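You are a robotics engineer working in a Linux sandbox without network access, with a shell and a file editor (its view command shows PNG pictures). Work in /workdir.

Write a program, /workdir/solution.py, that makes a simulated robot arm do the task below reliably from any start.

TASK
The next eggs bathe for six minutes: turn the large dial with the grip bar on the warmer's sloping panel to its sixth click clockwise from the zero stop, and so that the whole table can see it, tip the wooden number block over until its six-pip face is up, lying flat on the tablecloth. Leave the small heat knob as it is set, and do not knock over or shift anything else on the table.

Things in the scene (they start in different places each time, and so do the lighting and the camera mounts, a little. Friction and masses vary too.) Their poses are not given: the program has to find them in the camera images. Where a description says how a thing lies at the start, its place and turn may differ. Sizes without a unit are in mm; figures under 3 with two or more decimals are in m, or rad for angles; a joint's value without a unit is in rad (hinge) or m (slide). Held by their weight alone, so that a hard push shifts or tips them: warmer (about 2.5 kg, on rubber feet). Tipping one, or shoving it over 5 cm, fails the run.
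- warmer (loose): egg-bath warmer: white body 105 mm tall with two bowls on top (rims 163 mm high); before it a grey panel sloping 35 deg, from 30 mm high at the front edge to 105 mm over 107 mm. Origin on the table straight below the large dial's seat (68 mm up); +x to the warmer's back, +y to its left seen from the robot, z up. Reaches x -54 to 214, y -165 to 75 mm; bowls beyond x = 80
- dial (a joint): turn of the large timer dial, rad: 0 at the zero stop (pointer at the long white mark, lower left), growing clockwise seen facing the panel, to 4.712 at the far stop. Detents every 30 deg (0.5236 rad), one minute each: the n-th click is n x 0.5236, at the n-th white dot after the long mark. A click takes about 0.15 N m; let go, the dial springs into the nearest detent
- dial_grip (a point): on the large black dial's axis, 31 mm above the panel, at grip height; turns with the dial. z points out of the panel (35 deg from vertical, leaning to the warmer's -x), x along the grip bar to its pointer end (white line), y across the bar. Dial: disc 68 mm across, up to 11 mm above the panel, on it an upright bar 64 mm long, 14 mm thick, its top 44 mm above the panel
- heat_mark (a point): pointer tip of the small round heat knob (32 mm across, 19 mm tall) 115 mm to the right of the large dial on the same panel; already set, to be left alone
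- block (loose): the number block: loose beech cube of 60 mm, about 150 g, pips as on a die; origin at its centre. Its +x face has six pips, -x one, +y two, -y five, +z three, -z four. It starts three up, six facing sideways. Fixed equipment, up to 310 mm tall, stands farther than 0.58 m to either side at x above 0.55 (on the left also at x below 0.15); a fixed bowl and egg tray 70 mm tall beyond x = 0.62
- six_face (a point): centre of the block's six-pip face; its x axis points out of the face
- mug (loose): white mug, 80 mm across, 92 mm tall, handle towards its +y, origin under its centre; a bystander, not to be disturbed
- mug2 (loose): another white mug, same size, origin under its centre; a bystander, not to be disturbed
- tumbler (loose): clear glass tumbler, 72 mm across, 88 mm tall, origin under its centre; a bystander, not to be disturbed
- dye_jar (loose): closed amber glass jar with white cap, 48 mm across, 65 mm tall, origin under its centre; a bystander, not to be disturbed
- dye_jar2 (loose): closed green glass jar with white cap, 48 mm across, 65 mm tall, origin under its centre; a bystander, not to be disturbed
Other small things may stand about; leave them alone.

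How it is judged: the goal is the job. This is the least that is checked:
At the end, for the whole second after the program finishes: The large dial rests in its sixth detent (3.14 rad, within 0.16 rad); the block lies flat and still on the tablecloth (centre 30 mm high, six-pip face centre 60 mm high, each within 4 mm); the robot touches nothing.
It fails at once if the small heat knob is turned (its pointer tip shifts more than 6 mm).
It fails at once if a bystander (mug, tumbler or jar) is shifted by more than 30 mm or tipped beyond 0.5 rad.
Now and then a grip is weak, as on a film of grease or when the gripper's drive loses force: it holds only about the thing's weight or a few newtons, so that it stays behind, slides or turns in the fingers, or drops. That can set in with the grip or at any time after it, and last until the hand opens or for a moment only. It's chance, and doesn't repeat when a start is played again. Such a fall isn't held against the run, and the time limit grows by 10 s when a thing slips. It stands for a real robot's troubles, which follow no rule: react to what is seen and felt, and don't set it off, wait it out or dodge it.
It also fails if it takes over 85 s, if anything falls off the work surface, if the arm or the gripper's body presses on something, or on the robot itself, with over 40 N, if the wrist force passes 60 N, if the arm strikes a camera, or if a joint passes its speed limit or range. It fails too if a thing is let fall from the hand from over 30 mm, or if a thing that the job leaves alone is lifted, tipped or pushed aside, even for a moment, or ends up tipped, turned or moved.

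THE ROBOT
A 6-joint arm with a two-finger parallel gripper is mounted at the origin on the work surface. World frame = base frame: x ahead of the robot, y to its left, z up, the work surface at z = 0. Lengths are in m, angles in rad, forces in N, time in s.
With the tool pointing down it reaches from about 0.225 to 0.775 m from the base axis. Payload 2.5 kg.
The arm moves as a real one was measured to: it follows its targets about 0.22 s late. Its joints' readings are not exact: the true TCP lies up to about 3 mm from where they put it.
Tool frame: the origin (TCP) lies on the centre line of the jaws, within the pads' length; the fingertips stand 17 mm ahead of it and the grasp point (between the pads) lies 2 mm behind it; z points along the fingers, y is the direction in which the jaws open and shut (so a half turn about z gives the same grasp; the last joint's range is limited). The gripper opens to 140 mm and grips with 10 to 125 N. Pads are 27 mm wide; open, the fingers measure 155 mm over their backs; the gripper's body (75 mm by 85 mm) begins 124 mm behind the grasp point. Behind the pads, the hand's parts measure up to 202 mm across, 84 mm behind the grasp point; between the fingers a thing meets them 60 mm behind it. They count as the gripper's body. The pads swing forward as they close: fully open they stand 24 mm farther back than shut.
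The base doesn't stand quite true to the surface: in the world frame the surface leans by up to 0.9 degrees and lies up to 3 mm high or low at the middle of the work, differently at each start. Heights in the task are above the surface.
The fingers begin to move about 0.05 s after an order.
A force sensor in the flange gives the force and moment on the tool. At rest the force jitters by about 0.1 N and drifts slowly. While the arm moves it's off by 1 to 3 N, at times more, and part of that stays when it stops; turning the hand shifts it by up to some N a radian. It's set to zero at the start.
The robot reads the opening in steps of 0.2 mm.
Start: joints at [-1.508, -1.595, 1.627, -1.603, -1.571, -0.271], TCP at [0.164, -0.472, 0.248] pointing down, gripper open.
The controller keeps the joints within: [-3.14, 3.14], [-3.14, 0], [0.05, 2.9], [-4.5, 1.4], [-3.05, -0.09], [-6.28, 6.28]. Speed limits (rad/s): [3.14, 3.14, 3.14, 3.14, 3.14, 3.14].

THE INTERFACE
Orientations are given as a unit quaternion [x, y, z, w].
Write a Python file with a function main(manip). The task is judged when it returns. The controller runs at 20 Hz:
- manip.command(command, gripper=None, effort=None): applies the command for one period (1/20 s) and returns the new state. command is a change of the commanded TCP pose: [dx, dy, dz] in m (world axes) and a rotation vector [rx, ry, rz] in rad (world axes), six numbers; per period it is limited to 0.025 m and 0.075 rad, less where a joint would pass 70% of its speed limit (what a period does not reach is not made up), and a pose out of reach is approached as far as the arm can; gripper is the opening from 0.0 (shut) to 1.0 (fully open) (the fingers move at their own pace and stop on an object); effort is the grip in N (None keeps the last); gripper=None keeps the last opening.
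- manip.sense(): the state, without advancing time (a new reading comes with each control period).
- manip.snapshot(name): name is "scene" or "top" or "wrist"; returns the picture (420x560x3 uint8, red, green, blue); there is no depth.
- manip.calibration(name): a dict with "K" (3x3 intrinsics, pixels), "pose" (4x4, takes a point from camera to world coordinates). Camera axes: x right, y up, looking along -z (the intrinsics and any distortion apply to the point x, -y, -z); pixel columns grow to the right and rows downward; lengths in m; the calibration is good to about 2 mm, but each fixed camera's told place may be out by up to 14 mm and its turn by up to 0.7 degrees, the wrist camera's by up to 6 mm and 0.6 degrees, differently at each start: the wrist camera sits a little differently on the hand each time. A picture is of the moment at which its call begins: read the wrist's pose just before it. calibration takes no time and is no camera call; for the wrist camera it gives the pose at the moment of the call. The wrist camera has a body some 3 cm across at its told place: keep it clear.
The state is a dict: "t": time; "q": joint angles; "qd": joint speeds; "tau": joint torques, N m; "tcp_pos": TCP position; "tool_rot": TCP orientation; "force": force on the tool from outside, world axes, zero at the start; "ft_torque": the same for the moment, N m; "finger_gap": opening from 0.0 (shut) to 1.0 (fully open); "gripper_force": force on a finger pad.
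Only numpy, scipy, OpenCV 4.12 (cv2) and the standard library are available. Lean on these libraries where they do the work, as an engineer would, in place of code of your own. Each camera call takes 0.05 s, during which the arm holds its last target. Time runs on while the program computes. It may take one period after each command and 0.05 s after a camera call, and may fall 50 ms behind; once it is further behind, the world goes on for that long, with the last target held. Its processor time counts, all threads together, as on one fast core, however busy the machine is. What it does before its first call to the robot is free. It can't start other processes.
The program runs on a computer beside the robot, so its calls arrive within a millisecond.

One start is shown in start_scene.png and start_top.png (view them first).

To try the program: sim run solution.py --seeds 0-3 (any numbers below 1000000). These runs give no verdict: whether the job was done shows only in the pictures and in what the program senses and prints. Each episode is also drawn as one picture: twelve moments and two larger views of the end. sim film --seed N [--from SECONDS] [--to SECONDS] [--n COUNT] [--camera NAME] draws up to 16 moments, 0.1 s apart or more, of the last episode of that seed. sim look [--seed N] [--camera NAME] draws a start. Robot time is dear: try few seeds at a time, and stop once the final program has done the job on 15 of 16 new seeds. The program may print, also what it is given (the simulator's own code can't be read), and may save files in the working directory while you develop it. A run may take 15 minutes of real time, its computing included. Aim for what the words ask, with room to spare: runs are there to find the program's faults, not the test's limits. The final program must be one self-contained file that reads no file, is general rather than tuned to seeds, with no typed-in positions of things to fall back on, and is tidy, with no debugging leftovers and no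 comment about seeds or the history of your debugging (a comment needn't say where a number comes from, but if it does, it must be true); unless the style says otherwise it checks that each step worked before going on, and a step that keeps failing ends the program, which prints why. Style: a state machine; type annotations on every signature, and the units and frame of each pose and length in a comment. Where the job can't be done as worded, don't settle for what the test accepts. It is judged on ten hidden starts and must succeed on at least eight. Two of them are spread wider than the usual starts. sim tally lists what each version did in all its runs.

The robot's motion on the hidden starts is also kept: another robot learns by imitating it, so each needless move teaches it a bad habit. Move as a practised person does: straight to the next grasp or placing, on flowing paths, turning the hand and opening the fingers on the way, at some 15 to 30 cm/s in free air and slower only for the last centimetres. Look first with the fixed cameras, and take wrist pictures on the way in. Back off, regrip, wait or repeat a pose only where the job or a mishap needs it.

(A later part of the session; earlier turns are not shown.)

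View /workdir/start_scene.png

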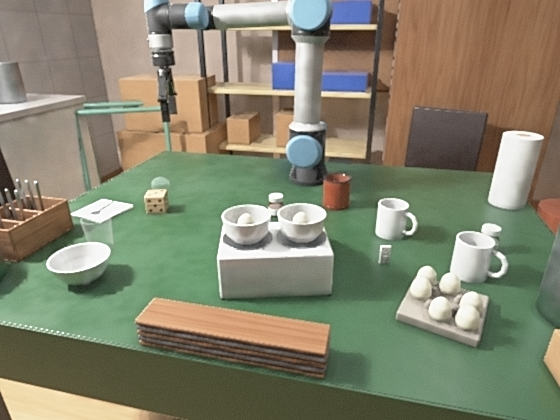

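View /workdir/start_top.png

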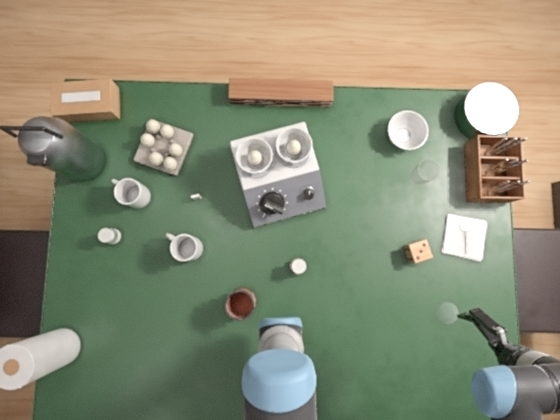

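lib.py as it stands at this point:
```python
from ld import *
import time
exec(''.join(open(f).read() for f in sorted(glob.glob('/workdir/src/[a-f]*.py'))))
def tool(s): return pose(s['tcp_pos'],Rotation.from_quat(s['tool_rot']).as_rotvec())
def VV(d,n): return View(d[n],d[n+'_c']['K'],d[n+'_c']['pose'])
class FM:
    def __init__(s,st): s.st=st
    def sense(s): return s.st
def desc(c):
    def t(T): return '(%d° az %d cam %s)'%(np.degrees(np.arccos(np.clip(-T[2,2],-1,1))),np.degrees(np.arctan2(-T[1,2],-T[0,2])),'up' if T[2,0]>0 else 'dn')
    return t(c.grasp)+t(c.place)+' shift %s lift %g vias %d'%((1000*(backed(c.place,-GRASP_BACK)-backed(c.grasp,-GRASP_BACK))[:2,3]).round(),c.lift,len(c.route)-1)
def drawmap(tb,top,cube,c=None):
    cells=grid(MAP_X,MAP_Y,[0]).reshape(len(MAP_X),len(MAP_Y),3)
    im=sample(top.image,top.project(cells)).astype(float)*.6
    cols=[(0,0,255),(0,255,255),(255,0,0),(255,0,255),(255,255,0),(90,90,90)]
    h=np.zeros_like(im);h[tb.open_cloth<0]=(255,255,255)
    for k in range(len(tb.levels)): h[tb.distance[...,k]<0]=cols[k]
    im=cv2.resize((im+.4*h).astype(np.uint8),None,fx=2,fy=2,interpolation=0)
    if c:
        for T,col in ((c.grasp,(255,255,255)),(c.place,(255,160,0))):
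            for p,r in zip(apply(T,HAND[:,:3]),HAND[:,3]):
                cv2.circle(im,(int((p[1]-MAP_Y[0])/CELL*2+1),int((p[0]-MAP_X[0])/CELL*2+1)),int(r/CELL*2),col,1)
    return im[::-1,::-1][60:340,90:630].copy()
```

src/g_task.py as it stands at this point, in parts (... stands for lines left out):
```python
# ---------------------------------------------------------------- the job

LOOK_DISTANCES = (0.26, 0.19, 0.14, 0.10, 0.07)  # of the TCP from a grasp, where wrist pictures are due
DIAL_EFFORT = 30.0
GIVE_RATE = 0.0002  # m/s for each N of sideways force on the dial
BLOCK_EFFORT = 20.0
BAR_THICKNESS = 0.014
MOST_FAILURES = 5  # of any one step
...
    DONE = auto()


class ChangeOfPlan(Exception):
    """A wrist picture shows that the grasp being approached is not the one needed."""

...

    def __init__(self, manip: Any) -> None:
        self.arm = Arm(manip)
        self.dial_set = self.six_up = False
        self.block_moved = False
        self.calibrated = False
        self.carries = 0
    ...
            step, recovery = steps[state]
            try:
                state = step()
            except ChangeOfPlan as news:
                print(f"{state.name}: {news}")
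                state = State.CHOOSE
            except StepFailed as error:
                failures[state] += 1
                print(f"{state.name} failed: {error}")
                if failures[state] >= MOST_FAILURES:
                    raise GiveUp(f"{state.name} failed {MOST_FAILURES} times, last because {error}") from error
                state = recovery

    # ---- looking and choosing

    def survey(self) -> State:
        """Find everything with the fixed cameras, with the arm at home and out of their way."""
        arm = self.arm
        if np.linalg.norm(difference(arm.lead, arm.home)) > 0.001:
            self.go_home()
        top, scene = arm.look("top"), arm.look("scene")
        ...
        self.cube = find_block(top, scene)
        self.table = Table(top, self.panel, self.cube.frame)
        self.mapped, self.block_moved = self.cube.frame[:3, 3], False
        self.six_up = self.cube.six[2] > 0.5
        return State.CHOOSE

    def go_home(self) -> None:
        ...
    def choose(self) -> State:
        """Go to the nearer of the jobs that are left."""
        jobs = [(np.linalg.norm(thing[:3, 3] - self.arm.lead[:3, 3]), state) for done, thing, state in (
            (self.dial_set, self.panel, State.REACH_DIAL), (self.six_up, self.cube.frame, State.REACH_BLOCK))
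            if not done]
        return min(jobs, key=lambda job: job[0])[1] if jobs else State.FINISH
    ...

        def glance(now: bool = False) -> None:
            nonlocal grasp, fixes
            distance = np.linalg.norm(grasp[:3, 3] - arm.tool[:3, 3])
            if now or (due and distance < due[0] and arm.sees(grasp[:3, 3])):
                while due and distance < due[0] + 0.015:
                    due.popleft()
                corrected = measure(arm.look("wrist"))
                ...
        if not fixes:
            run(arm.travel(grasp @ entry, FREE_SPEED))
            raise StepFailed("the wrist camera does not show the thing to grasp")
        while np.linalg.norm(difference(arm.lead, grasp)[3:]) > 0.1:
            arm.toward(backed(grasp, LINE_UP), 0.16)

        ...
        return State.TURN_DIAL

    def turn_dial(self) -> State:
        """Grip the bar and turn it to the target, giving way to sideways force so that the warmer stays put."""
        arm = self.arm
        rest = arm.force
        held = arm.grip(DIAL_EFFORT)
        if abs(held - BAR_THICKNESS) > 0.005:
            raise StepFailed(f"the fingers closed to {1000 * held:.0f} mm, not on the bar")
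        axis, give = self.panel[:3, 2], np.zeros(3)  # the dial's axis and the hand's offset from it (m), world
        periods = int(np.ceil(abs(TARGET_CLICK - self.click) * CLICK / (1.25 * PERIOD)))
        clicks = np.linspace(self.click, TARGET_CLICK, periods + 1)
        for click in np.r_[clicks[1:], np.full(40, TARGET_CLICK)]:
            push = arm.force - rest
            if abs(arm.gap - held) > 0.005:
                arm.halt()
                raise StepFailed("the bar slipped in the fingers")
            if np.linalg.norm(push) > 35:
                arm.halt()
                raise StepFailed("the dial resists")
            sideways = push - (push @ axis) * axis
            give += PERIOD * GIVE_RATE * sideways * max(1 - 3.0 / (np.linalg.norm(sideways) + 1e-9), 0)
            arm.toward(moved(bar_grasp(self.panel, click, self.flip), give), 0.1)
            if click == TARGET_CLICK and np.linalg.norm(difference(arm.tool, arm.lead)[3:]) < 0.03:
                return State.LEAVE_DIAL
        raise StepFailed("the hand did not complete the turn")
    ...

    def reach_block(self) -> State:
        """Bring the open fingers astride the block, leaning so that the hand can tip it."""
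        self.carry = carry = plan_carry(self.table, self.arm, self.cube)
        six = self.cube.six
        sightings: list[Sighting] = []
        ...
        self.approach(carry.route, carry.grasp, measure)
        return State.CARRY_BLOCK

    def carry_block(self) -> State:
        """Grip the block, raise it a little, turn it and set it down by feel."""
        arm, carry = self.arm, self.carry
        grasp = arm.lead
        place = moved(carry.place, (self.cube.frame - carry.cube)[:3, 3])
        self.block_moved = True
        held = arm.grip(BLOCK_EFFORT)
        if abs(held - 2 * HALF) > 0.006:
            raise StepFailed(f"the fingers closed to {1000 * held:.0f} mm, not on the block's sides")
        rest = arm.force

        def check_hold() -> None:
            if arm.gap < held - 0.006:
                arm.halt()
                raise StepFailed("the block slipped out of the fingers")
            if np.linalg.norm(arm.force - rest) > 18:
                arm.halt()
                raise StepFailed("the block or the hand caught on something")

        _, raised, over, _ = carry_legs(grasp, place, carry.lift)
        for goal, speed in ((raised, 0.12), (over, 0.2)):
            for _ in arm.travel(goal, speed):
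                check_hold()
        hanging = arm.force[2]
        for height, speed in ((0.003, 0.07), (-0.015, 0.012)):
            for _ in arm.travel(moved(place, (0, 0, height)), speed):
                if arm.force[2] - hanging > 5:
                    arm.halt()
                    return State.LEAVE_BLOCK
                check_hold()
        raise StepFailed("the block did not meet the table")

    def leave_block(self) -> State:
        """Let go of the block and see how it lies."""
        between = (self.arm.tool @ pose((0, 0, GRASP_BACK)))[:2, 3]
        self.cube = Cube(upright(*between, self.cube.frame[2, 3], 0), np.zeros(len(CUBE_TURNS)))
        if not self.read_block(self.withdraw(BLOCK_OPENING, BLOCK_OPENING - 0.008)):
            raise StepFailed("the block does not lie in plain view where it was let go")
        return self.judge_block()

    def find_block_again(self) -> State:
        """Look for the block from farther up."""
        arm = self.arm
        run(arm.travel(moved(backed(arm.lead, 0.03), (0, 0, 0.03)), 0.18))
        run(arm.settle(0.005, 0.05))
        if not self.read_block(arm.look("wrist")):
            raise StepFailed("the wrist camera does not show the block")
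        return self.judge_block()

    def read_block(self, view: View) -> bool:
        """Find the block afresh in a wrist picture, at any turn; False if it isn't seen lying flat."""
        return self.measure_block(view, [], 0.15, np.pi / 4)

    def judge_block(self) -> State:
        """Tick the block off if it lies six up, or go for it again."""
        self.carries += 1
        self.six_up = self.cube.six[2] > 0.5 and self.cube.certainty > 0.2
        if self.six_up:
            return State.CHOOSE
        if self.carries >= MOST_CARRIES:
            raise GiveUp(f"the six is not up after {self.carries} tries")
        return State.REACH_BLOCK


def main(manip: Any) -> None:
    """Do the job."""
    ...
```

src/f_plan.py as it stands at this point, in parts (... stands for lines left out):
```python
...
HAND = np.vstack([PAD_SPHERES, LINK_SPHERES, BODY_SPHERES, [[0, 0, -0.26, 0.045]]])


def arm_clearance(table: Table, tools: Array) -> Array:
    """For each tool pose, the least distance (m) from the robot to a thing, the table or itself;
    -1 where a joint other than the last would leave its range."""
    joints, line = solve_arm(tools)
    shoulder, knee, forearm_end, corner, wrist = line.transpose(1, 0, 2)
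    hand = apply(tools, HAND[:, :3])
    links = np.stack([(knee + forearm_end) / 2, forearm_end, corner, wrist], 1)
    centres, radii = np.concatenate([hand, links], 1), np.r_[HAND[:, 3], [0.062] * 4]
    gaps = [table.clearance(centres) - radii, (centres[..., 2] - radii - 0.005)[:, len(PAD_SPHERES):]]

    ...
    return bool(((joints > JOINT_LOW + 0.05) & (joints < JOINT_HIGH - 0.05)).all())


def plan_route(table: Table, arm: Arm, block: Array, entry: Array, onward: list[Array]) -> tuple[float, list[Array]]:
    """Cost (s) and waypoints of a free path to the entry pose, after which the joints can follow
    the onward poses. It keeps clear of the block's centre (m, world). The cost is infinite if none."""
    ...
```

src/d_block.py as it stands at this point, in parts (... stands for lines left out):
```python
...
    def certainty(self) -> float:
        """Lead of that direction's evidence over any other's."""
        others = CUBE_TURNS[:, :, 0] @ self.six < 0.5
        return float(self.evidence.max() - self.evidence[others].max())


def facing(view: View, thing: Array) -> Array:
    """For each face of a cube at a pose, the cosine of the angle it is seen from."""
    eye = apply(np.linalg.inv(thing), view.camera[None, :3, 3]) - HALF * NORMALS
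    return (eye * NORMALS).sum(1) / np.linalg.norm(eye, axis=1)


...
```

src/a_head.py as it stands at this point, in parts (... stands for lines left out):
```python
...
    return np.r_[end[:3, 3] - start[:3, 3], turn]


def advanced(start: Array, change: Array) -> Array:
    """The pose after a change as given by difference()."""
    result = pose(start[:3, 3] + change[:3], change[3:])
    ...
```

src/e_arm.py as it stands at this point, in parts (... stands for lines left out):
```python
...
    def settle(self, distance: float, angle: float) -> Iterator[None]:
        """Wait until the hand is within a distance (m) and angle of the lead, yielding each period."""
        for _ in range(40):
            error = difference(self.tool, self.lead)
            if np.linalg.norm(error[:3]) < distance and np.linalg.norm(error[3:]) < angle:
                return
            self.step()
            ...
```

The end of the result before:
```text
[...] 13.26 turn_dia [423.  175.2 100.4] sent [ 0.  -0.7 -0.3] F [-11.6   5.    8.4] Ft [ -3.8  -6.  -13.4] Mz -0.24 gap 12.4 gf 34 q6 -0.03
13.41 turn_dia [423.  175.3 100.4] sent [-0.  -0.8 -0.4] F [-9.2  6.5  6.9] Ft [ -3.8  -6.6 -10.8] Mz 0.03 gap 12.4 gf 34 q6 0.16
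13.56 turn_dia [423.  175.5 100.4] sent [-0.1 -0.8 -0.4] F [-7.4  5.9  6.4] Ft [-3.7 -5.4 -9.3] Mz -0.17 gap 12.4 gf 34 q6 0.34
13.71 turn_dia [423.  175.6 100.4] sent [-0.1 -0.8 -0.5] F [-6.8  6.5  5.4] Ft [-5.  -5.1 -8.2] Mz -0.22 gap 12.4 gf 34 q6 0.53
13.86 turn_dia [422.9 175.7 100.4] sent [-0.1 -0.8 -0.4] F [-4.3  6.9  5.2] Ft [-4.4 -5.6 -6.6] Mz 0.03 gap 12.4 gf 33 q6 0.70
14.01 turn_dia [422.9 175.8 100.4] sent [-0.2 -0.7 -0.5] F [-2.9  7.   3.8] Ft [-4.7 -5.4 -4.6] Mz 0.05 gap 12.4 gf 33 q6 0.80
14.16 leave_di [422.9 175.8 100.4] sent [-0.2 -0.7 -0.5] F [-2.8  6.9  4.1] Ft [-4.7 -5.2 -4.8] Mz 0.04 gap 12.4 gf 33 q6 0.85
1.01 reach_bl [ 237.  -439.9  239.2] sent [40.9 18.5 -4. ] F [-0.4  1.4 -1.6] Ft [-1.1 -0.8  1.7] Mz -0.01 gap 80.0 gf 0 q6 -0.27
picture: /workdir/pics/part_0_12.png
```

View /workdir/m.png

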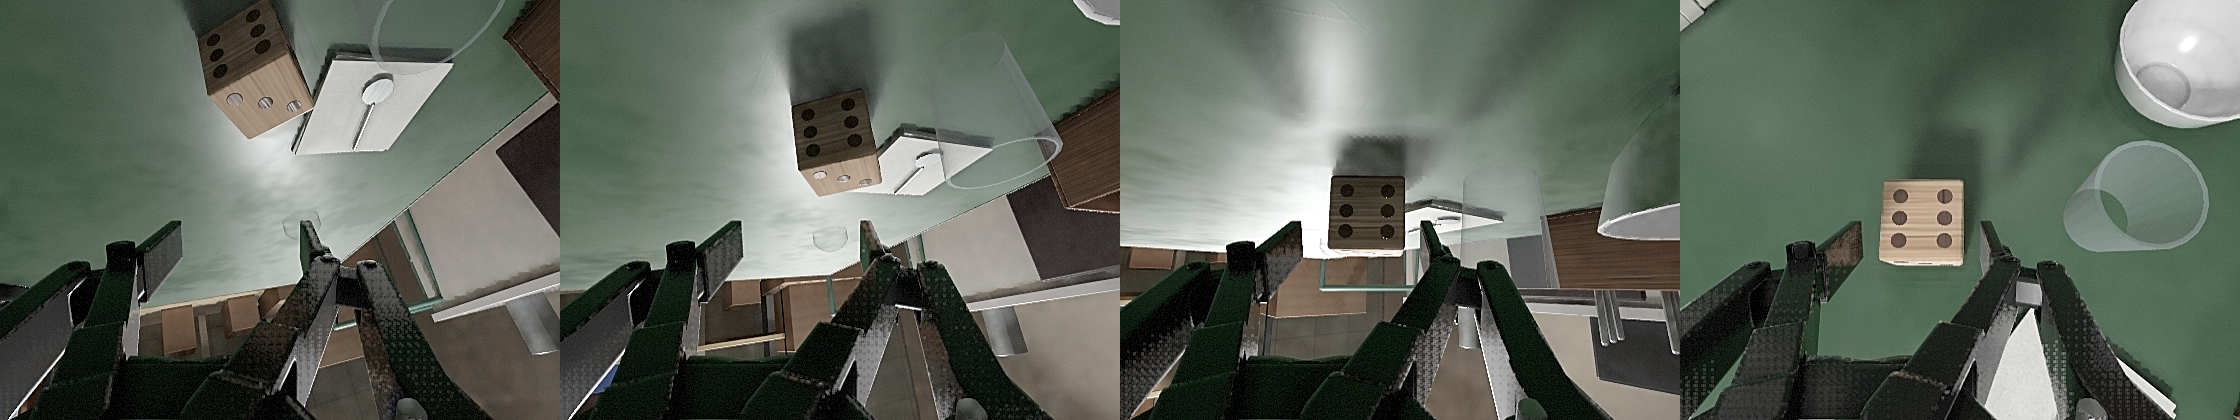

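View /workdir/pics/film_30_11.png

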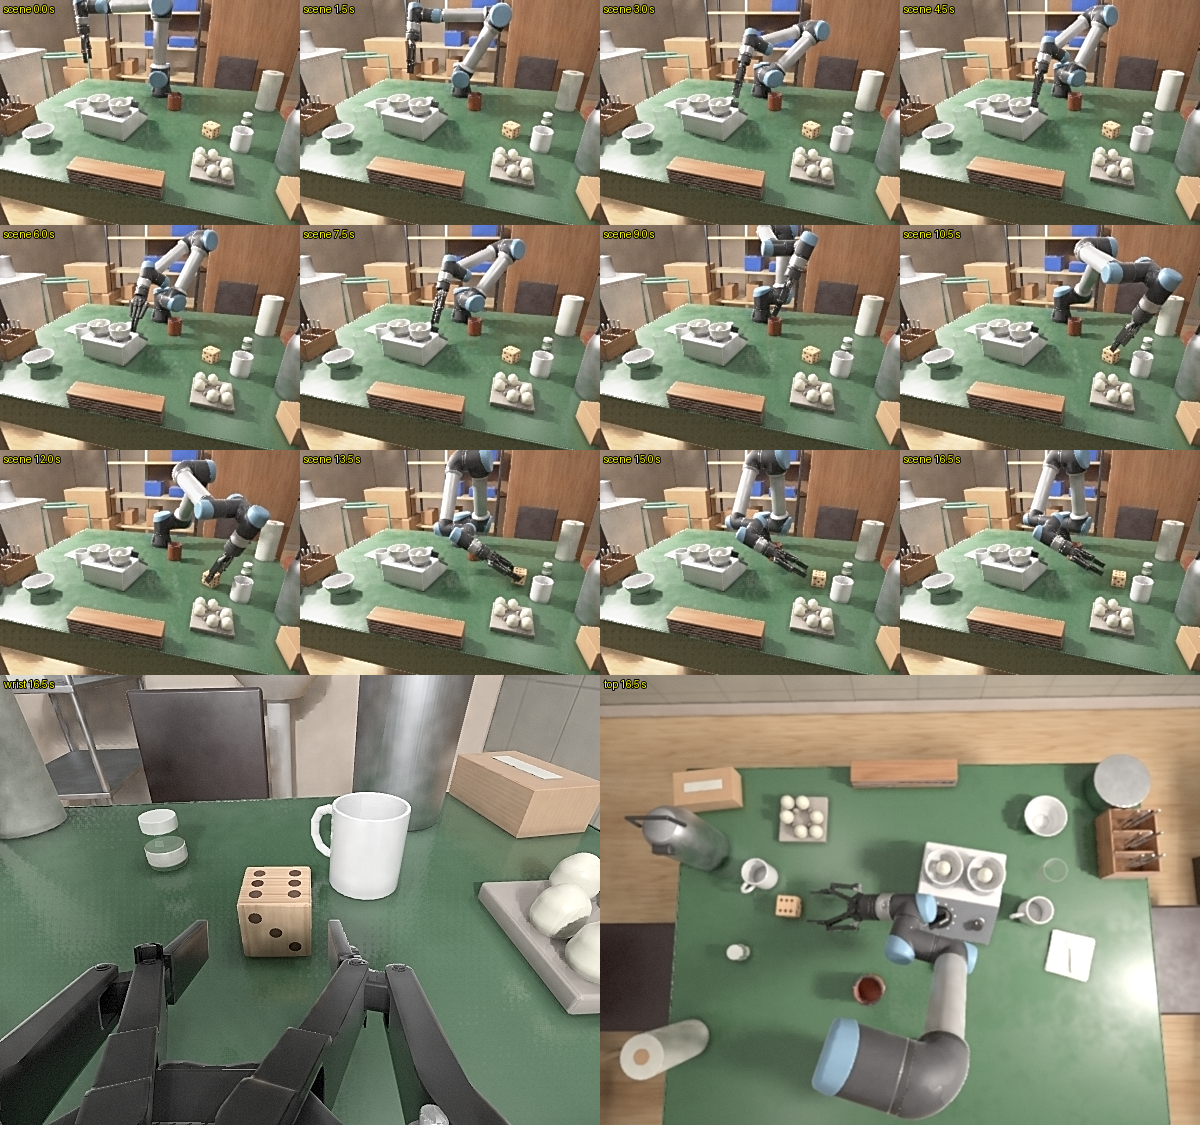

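```bash
cd /workdir; python3 - <<'E'
s=open('src/g_task.py').read()
def R(a,b):
    global s
    assert s.count(a)==1,a
    s=s.replace(a,b)
R("(0.26, 0.19, 0.14, 0.10, 0.07)","(0.25, 0.18, 0.125, 0.085, 0.055)")
R("GIVE_RATE = 0.0002  # m/s for each N of sideways force on the dial\n","GIVE_RATES = np.array([2e-4, 2e-4, 4e-5])  # m/s for each N on the dial, panel frame; it is stiffest along its axis\n")
R('''            sideways = push - (push @ axis) * axis
            give += PERIOD * GIVE_RATE * sideways * max(1 - 3.0 / (np.linalg.norm(sideways) + 1e-9), 0)
            arm.toward(moved(bar_grasp(self.panel, click, self.flip), give), 0.1)
''','''            give += PERIOD * GIVE_RATES * (push - np.clip(push, -2.5, 2.5))
            arm.toward(bar_grasp(self.panel @ pose(give), click, self.flip), 0.1)
''')
R("            push = arm.force - rest\n","            push = (arm.force - rest) @ self.panel[:3, :3]\n")
R("        axis, give = self.panel[:3, 2], np.zeros(3)  # the dial's axis and the hand's offset from it (m), world\n","        give = np.zeros(3)  # m, panel frame\n")
R("giving way to sideways force so","giving way to force so")
R('''            distance = np.linalg.norm(grasp[:3, 3] - arm.tool[:3, 3])
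            if now or (due and distance < due[0] and arm.sees(grasp[:3, 3])):
                while due and distance < due[0] + 0.015:''','''            distance, angle = separation(arm.tool, grasp)
            if now or (due and distance < due[0] and angle < 0.8 and arm.sees(grasp[:3, 3])):
                while due and distance < due[0] + 0.01:''')
R("while np.linalg.norm(difference(arm.lead, grasp)[3:]) > 0.1:","while separation(arm.lead, grasp)[1] > 0.1:")
R("np.linalg.norm(difference(arm.tool, arm.lead)[3:]) < 0.03","separation(arm.tool, arm.lead)[1] < 0.03")
R("if np.linalg.norm(difference(arm.lead, arm.home)) > 0.001:","if not np.allclose(arm.lead, arm.home):")
R("        self.dial_set = self.six_up = False\n","        self.dial_set = False\n")
R("        self.six_up = self.cube.six[2] > 0.5\n","")
R("(self.six_up, self.cube.frame","(self.cube.six_up, self.cube.frame")
R('''            except ChangeOfPlan as news:
                print(f"{state.name}: {news}")
                state = State.CHOOSE
''','')
R('''print(f"{state.name} failed: {error}")''','''print(f"{state.name}: {error}")''')
R("                state = recovery\n","                state = State.CHOOSE if isinstance(error, ChangeOfPlan) else recovery\n")
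R("class ChangeOfPlan(Exception)","class ChangeOfPlan(StepFailed)")
R('''        self.carry = carry = plan_carry(''','''        if self.cube.six[2] > 0.5:
            raise StepFailed("it is unclear whether the six is up")
        self.carry = carry = plan_carry(''')
a=s.index("    def carry_block");b=s.index("def main(")
s=s[:a]+'''    def carry_block(self) -> State:
        """Grip the block, raise it a little, turn it and set it down by feel."""
        arm, carry = self.arm, self.carry
        grasp = arm.lead
        place = moved(carry.place, (self.cube.frame - carry.cube)[:3, 3])
        self.block_moved, self.landed = True, None
        held = arm.grip(BLOCK_EFFORT)
        if abs(held - 2 * HALF) > 0.006:
            raise StepFailed(f"the fingers closed to {1000 * held:.0f} mm, not on the block's sides")
        rest = arm.force

        def check_hold() -> None:
            if arm.gap < held - 0.006:
                arm.halt()
                raise StepFailed("the block slipped out of the fingers")
            if np.linalg.norm(arm.force - rest) > 15:
                arm.halt()
                raise StepFailed("the block met something before it was down")

        _, raised, over, _ = carry_legs(grasp, place, carry.lift)
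        for goal, speed in ((raised, 0.12), (over, 0.2), (moved(place, (0, 0, 0.003)), 0.07)):
            for _ in arm.travel(goal, speed):
                arm.free = arm.tool[2, 3] > grasp[2, 3] + 0.012
                check_hold()
        arm.free, hanging = False, arm.force[2]
        for _ in arm.travel(moved(place, (0, 0, -0.015)), 0.012):
            if arm.force[2] - hanging > 5:
                arm.halt()
                self.landed = arm.tool @ np.linalg.inv(grasp) @ self.cube.block
                return State.LEAVE_BLOCK
            check_hold()
        raise StepFailed("the block did not meet the table")

    def leave_block(self) -> State:
        """Let go of the block and see how it lies."""
        self.carries += 1
        between = (self.arm.tool @ pose((0, 0, GRASP_BACK)))[:2, 3]
        jaws = self.arm.tool[:3, 1]
        frame = upright(*between, self.cube.frame[2, 3], np.arctan2(jaws[1], jaws[0]))
        self.cube = Cube(frame, np.zeros(len(CUBE_TURNS)))
        if self.landed is not None:  # a carry without mishap counts as some evidence
            expected = (frame[:3, :3] @ CUBE_TURNS * self.landed[:3, :3]).sum((1, 2)).argmax()
            self.cube.evidence[expected] = 0.25
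        return self.judge_block(self.withdraw(BLOCK_OPENING, BLOCK_OPENING - 0.008))

    def find_block_again(self) -> State:
        """Look for the block from farther up."""
        arm = self.arm
        run(arm.travel(moved(backed(arm.lead, 0.02), (0, 0, 0.03)), 0.18))
        run(arm.settle(0.01, 0.05))
        return self.judge_block(arm.look("wrist"))

    def judge_block(self, view: View) -> State:
        """Find the block afresh in a wrist picture, and go for it again unless it lies six up."""
        if not self.measure_block(view, [], 0.15, np.pi / 4):
            raise StepFailed("the wrist camera does not show the block lying flat")
        if self.cube.six_up:
            return State.CHOOSE
        if self.carries >= MOST_CARRIES:
            raise GiveUp(f"the six is not up after {self.carries} tries")
        return State.REACH_BLOCK


'''+s[b:]
R("    table: Table\n","    landed: Array | None  # pose, world, the block was set down at if the carry went well\n    table: Table\n")
open('src/g_task.py','w').write(s)
s=open('src/d_block.py').read()
R('''self.evidence[others].max())
''','''self.evidence[others].max())

    @property
    def six_up(self) -> bool:
        """Whether the evidence shows the six on top."""
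        return self.six[2] > 0.5 and self.certainty > 0.12
''')
open('src/d_block.py','w').write(s)
s=open('src/a_head.py').read()
R('''def advanced(''','''def separation(start: Array, end: Array) -> tuple[float, float]:
    """Distance (m) and angle (rad) between two poses."""
    change = difference(start, end)
    return float(np.linalg.norm(change[:3])), float(np.linalg.norm(change[3:]))


def advanced(''')
open('src/a_head.py','w').write(s)
s=open('src/e_arm.py').read()
R('''            error = difference(self.tool, self.lead)
            if np.linalg.norm(error[:3]) < distance and np.linalg.norm(error[3:]) < angle:''','''            if np.all(np.less(separation(self.tool, self.lead), (distance, angle))):''')
open('src/e_arm.py','w').write(s)
s=open('src/f_plan.py').read()
R("[0.062] * 4","[0.068] * 4")
open('src/f_plan.py','w').write(s)
E
mkdir -p looks; time (for s in $(seq 100 219); do f=$(sim look --seed $s --camera top | sed 's/picture: //'); mv $f looks/t_$s.png; done)
cat > c.py <<'E'
from lib import *
import sys
ref=D[0];o=[];L=[]
g=lambda im: cv2.GaussianBlur(np.clip(greenness(im)/.08,0,1),(0,0),4)
M=np.full((420,560),255,np.uint8);M[105:300,75:470]=0
for f in sorted(glob.glob('looks/t_*')):
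    im=cv2.imread(f)[...,::-1].copy()
    W=np.eye(2,3,dtype=np.float32)
    try: cv2.findTransformECC(g(ref['top']),g(im),W,cv2.MOTION_EUCLIDEAN,(3,40,1e-4),M,1)
    except cv2.error: pass
    im=cv2.warpAffine(im,W,(560,420),flags=cv2.WARP_INVERSE_MAP|cv2.INTER_CUBIC,borderMode=cv2.BORDER_REPLICATE)
    top=View(im,ref['top_c']['K'],ref['top_c']['pose']);sc=replace(VV(ref,'scene'),image=np.zeros_like(im))
    c=tb=None
    try:
        cube=find_block(top,sc);P=find_warmer(top);cert=cube.certainty;yaw=np.degrees(yaw_of(cube.block));zz=cube.block[2,2]
        if not -0<yaw<180: cube.evidence[np.abs(CUBE_TURNS-CUBE_TURNS[cube.evidence.argmax()]@np.diag([-1,-1,1])).sum((1,2)).argmin()]+=1
        tb=Table(top,P,cube.frame);arm=Arm(FM(ref['s']));k=read_click(top,P);k0=k;k=k or 0
        def dial():
            flip,route=plan_dial(tb,arm,cube.frame[:3,3],P,k)
            go([arm.lead]+route+[bar_grasp(P,c,flip) for c in np.linspace(k,6,3)]+[backed(bar_grasp(P,6,flip),.09)]);return len(route)
        def go(w):
            q=arm.state['q'].copy();q[5]=np.unwrap(np.r_[q[5],solve_arm(trace(w)[0])[0][:,5]])[-1];arm.state=dict(arm.state,q=q);arm.lead=w[-1]
        first=np.linalg.norm(P[:3,3]-arm.lead[:3,3])<np.linalg.norm(cube.frame[:3,3]-arm.lead[:3,3])
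        if first: n=dial()
        t=time.time();c=plan_carry(tb,arm,cube);t=time.time()-t;go([arm.lead]+c.route+carry_legs(c.grasp,c.place,c.lift)+[backed(c.place,.09)])
        cl=(1000*arm_clearance(tb,np.array([c.grasp,c.place]))).round();d=desc(c);c0=c;cube0=cube
        if abs(c.grasp[2,2])>.99:
            cube=replace(cube,frame=c.place@np.linalg.inv(c.grasp)@cube.frame);c2=plan_carry(tb,arm,cube);d+=' THEN '+desc(c2);go([arm.lead]+c2.route+carry_legs(c2.grasp,c2.place,c2.lift)+[backed(c2.place,.09)])
        if not first: n=dial()
        flag=cl.min()<18 or 'THEN' in d or c.lift>.03
        if flag or not 0<yaw<180 or zz<.9 or k0 is None or k0>3: print(f[8:11],P[:2,3].round(2),k0,n,cube0.frame[:2,3].round(2),round(yaw),round(zz),'%.2f'%cert,d,cl,'%.2f'%t)
        L.append([*P[:2,3],*cube0.frame[:2,3],*find_glass(top,(greenness(im)<.02).astype(np.uint8))[:2]])
    except StepFailed as e: print(f,'FAIL',e,P[:2,3],cube.frame[:2,3],yaw);flag=True
    if flag and tb: o.append(cv2.putText(drawmap(tb,top,cube,c),f[8:11],(5,270),0,.7,(255,255,255),2))
L=np.array(L);print(L.min(0),L.max(0));mont(o[:24],4)
E
python3 c.py
```

View /workdir/m.png

```text
104 [0.57 0.01] 1 1 [0.47 0.47] 84 1 0.15 (17° az 84 cam dn)(72° az -65 cam up) shift [-113.   65.] lift 0.025 vias 1 [11. 25.] 0.03
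106 [0.58 0.  ] 2 1 [0.48 0.25] 66 1 0.00 (17° az 66 cam dn)(72° az 156 cam up) shift [-40.  69.] lift 0.025 vias 1 [12.  9.] 0.03
109 [0.48 0.11] 1 1 [0.5  0.38] 66 1 0.07 (24° az 66 cam dn)(65° az 156 cam up) shift [  0. -40.] lift 0.025 vias 1 [ 8. 26.] 0.05
looks/t_112.png FAIL the warmer is not in the top picture [0.4934 0.0219] [0.4065 0.3302] 108.0
looks/t_115.png FAIL there is no clear path to the dial [0.4871 0.0031] [ 0.4763 -0.2417] 114.00000000000001
117 [ 0.49 -0.11] 3 2 [ 0.38 -0.31] 102 1 0.07 (44° az 102 cam up)(45° az -78 cam dn) shift [0. 0.] lift 0.06 vias 0 [ 8. 28.] 0.04
121 [0.49 0.09] None 2 [ 0.38 -0.28] 62 1 0.06 (35° az 62 cam dn)(54° az -118 cam up) shift [0. 0.] lift 0.025 vias 0 [51. 41.] 0.03
122 [0.6  0.03] None 1 [0.37 0.36] 70 1 0.04 (35° az 70 cam dn)(54° az -80 cam up) shift [0. 0.] lift 0.025 vias 1 [47. 41.] 0.05
124 [ 0.57 -0.04] 3 1 [0.49 0.45] 80 1 0.17 (0° az -100 cam dn)(0° az -100 cam dn) shift [-40. -69.] lift 0.025 vias 1 THEN (25° az 80 cam dn)(65° az -100 cam up) shift [ 20. -35.] lift 0.025 vias 0 [29. 58.] 0.06
looks/t_125.png FAIL there is no clear path to the dial [ 0.4691 -0.0566] [ 0.4212 -0.3026] 110.0
133 [ 0.56 -0.01] 1 2 [ 0.52 -0.24] 154 1 0.13 (0° az -116 cam dn)(0° az -116 cam dn) shift [-69. -40.] lift 0.025 vias 0 THEN (44° az 154 cam dn)(45° az -26 cam up) shift [0. 0.] lift 0.025 vias 1 [37. 66.] 0.06
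134 [0.57 0.05] 1 1 [0.46 0.23] -96 1 0.00 (35° az 84 cam dn)(54° az -96 cam up) shift [ 0. 80.] lift 0.025 vias 0 [19. 24.] 0.04
135 [0.52 0.04] 2 1 [0.49 0.43] 106 1 0.05 (35° az 106 cam dn)(55° az -104 cam up) shift [0. 0.] lift 0.025 vias 1 [16. 26.] 0.04
138 [ 0.57 -0.03] None 2 [ 0.43 -0.39] 42 1 0.01 (35° az 42 cam dn)(54° az -138 cam up) shift [0. 0.] lift 0.025 vias 1 [53. 41.] 0.03
140 [0.47 0.03] None 1 [0.48 0.41] 46 1 0.03 (0° az 45 cam dn)(0° az 45 cam dn) shift [-40. -69.] lift 0.025 vias 1 THEN (35° az 45 cam dn)(54° az -104 cam up) shift [0. 0.] lift 0.025 vias 0 [14. 63.] 0.08
147 [0.64 0.15] 1 1 [0.32 0.3 ] -82 1 0.00 (44° az 98 cam dn)(45° az -52 cam up) shift [0. 0.] lift 0.025 vias 1 [31. 44.] 0.04
150 [0.53 0.18] 2 1 [0.42 0.46] 36 1 0.03 (0° az -54 cam dn)(0° az -54 cam dn) shift [-40. -69.] lift 0.025 vias 1 THEN (25° az 36 cam dn)(65° az -174 cam up) shift [-35.  20.] lift 0.025 vias 1 [30. 66.] 0.06
160 [0.62 0.01] 2 1 [0.52 0.4 ] 66 1 0.10 (0° az -24 cam dn)(0° az -24 cam dn) shift [-69. -40.] lift 0.025 vias 0 THEN (17° az 66 cam dn)(72° az -84 cam up) shift [-35.  20.] lift 0.025 vias 0 [34. 66.] 0.06
176 [0.49 0.  ] None 2 [ 0.49 -0.36] 54 1 0.04 (45° az 53 cam dn)(45° az -126 cam up) shift [0. 0.] lift 0.025 vias 0 [43. 32.] 0.03
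177 [0.47 0.09] 0 1 [0.36 0.25] -56 1 0.00 (44° az 124 cam dn)(45° az 34 cam up) shift [ 0. -0.] lift 0.025 vias 0 [44. 48.] 0.03
181 [0.59 0.1 ] 0 1 [0.45 0.24] 66 1 0.01 (35° az 66 cam dn)(54° az -114 cam up) shift [-40.  69.] lift 0.025 vias 1 [17. 30.] 0.06
182 [0.6  0.07] 2 1 [0.47 0.27] 66 1 0.00 (17° az 66 cam dn)(72° az -114 cam up) shift [  -0. -190.] lift 0.06 vias 1 [12. 24.] 0.03
188 [0.52 0.05] 0 1 [0.53 0.32] 84 1 0.02 (24° az 84 cam dn)(65° az -96 cam up) shift [-113.   65.] lift 0.025 vias 1 [32.  9.] 0.14
190 [ 0.51 -0.07] 1 1 [0.5  0.47] 58 1 0.14 (0° az 148 cam dn)(0° az 148 cam dn) shift [ -65. -113.] lift 0.025 vias 0 THEN (25° az 58 cam dn)(65° az -91 cam up) shift [20. 35.] lift 0.025 vias 0 [44. 66.] 0.06
191 [0.58 0.18] 3 1 [0.4  0.43] 126 1 0.04 (17° az 126 cam dn)(72° az 5 cam up) shift [-165.  -95.] lift 0.025 vias 0 [15. 26.] 0.05
looks/t_195.png FAIL there is no clear path to the dial [ 0.471  -0.0792] [ 0.5    -0.3663] 114.00000000000001
looks/t_197.png FAIL the warmer is not in the top picture [0.597  0.0966] [ 0.4869 -0.3647] 74.0
200 [0.58 0.04] 1 1 [0.49 0.23] -118 1 0.00 (35° az 62 cam dn)(54° az -118 cam up) shift [-40.  69.] lift 0.025 vias 0 [48. 25.] 0.07
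201 [ 0.57 -0.08] 2 1 [0.36 0.36] 86 1 0.04 (35° az 86 cam dn)(55° az -94 cam up) shift [0. 0.] lift 0.025 vias 1 [16. 41.] 0.04
204 [0.54 0.09] 2 1 [0.46 0.25] 36 1 0.01 (35° az 36 cam dn)(54° az -114 cam up) shift [-35.  20.] lift 0.025 vias 1 [17. 27.] 0.06
210 [ 0.49 -0.02] 0 1 [ 0.4 -0.2] 114 1 0.03 (44° az 114 cam up)(45° az -66 cam dn) shift [-40.   0.] lift 0.025 vias 0 [14. 42.] 0.08
211 [0.63 0.01] 2 1 [0.5  0.38] 86 1 0.05 (17° az 86 cam dn)(72° az -64 cam up) shift [-165.   95.] lift 0.025 vias 1 [13. 26.] 0.04
214 [0.46 0.13] 1 2 [ 0.47 -0.21] 44 1 0.01 (0° az -46 cam dn)(0° az -46 cam dn) shift [ 69. -40.] lift 0.025 vias 0 THEN (44° az 44 cam dn)(45° az -166 cam up) shift [0. 0.] lift 0.025 vias 1 [52. 66.] 0.06
looks/t_219.png FAIL the warmer is not in the top picture [0.5873 0.1047] [ 0.4499 -0.3322] 25.999999999999996
[ 0.4583 -0.1055  0.3017 -0.4333  0.2108 -0.653 ] [0.6397 0.2049 0.5528 0.4708 0.6592 0.5038]

real	5m2.397s
user	0m4.113s
sys	0m1.128s
```

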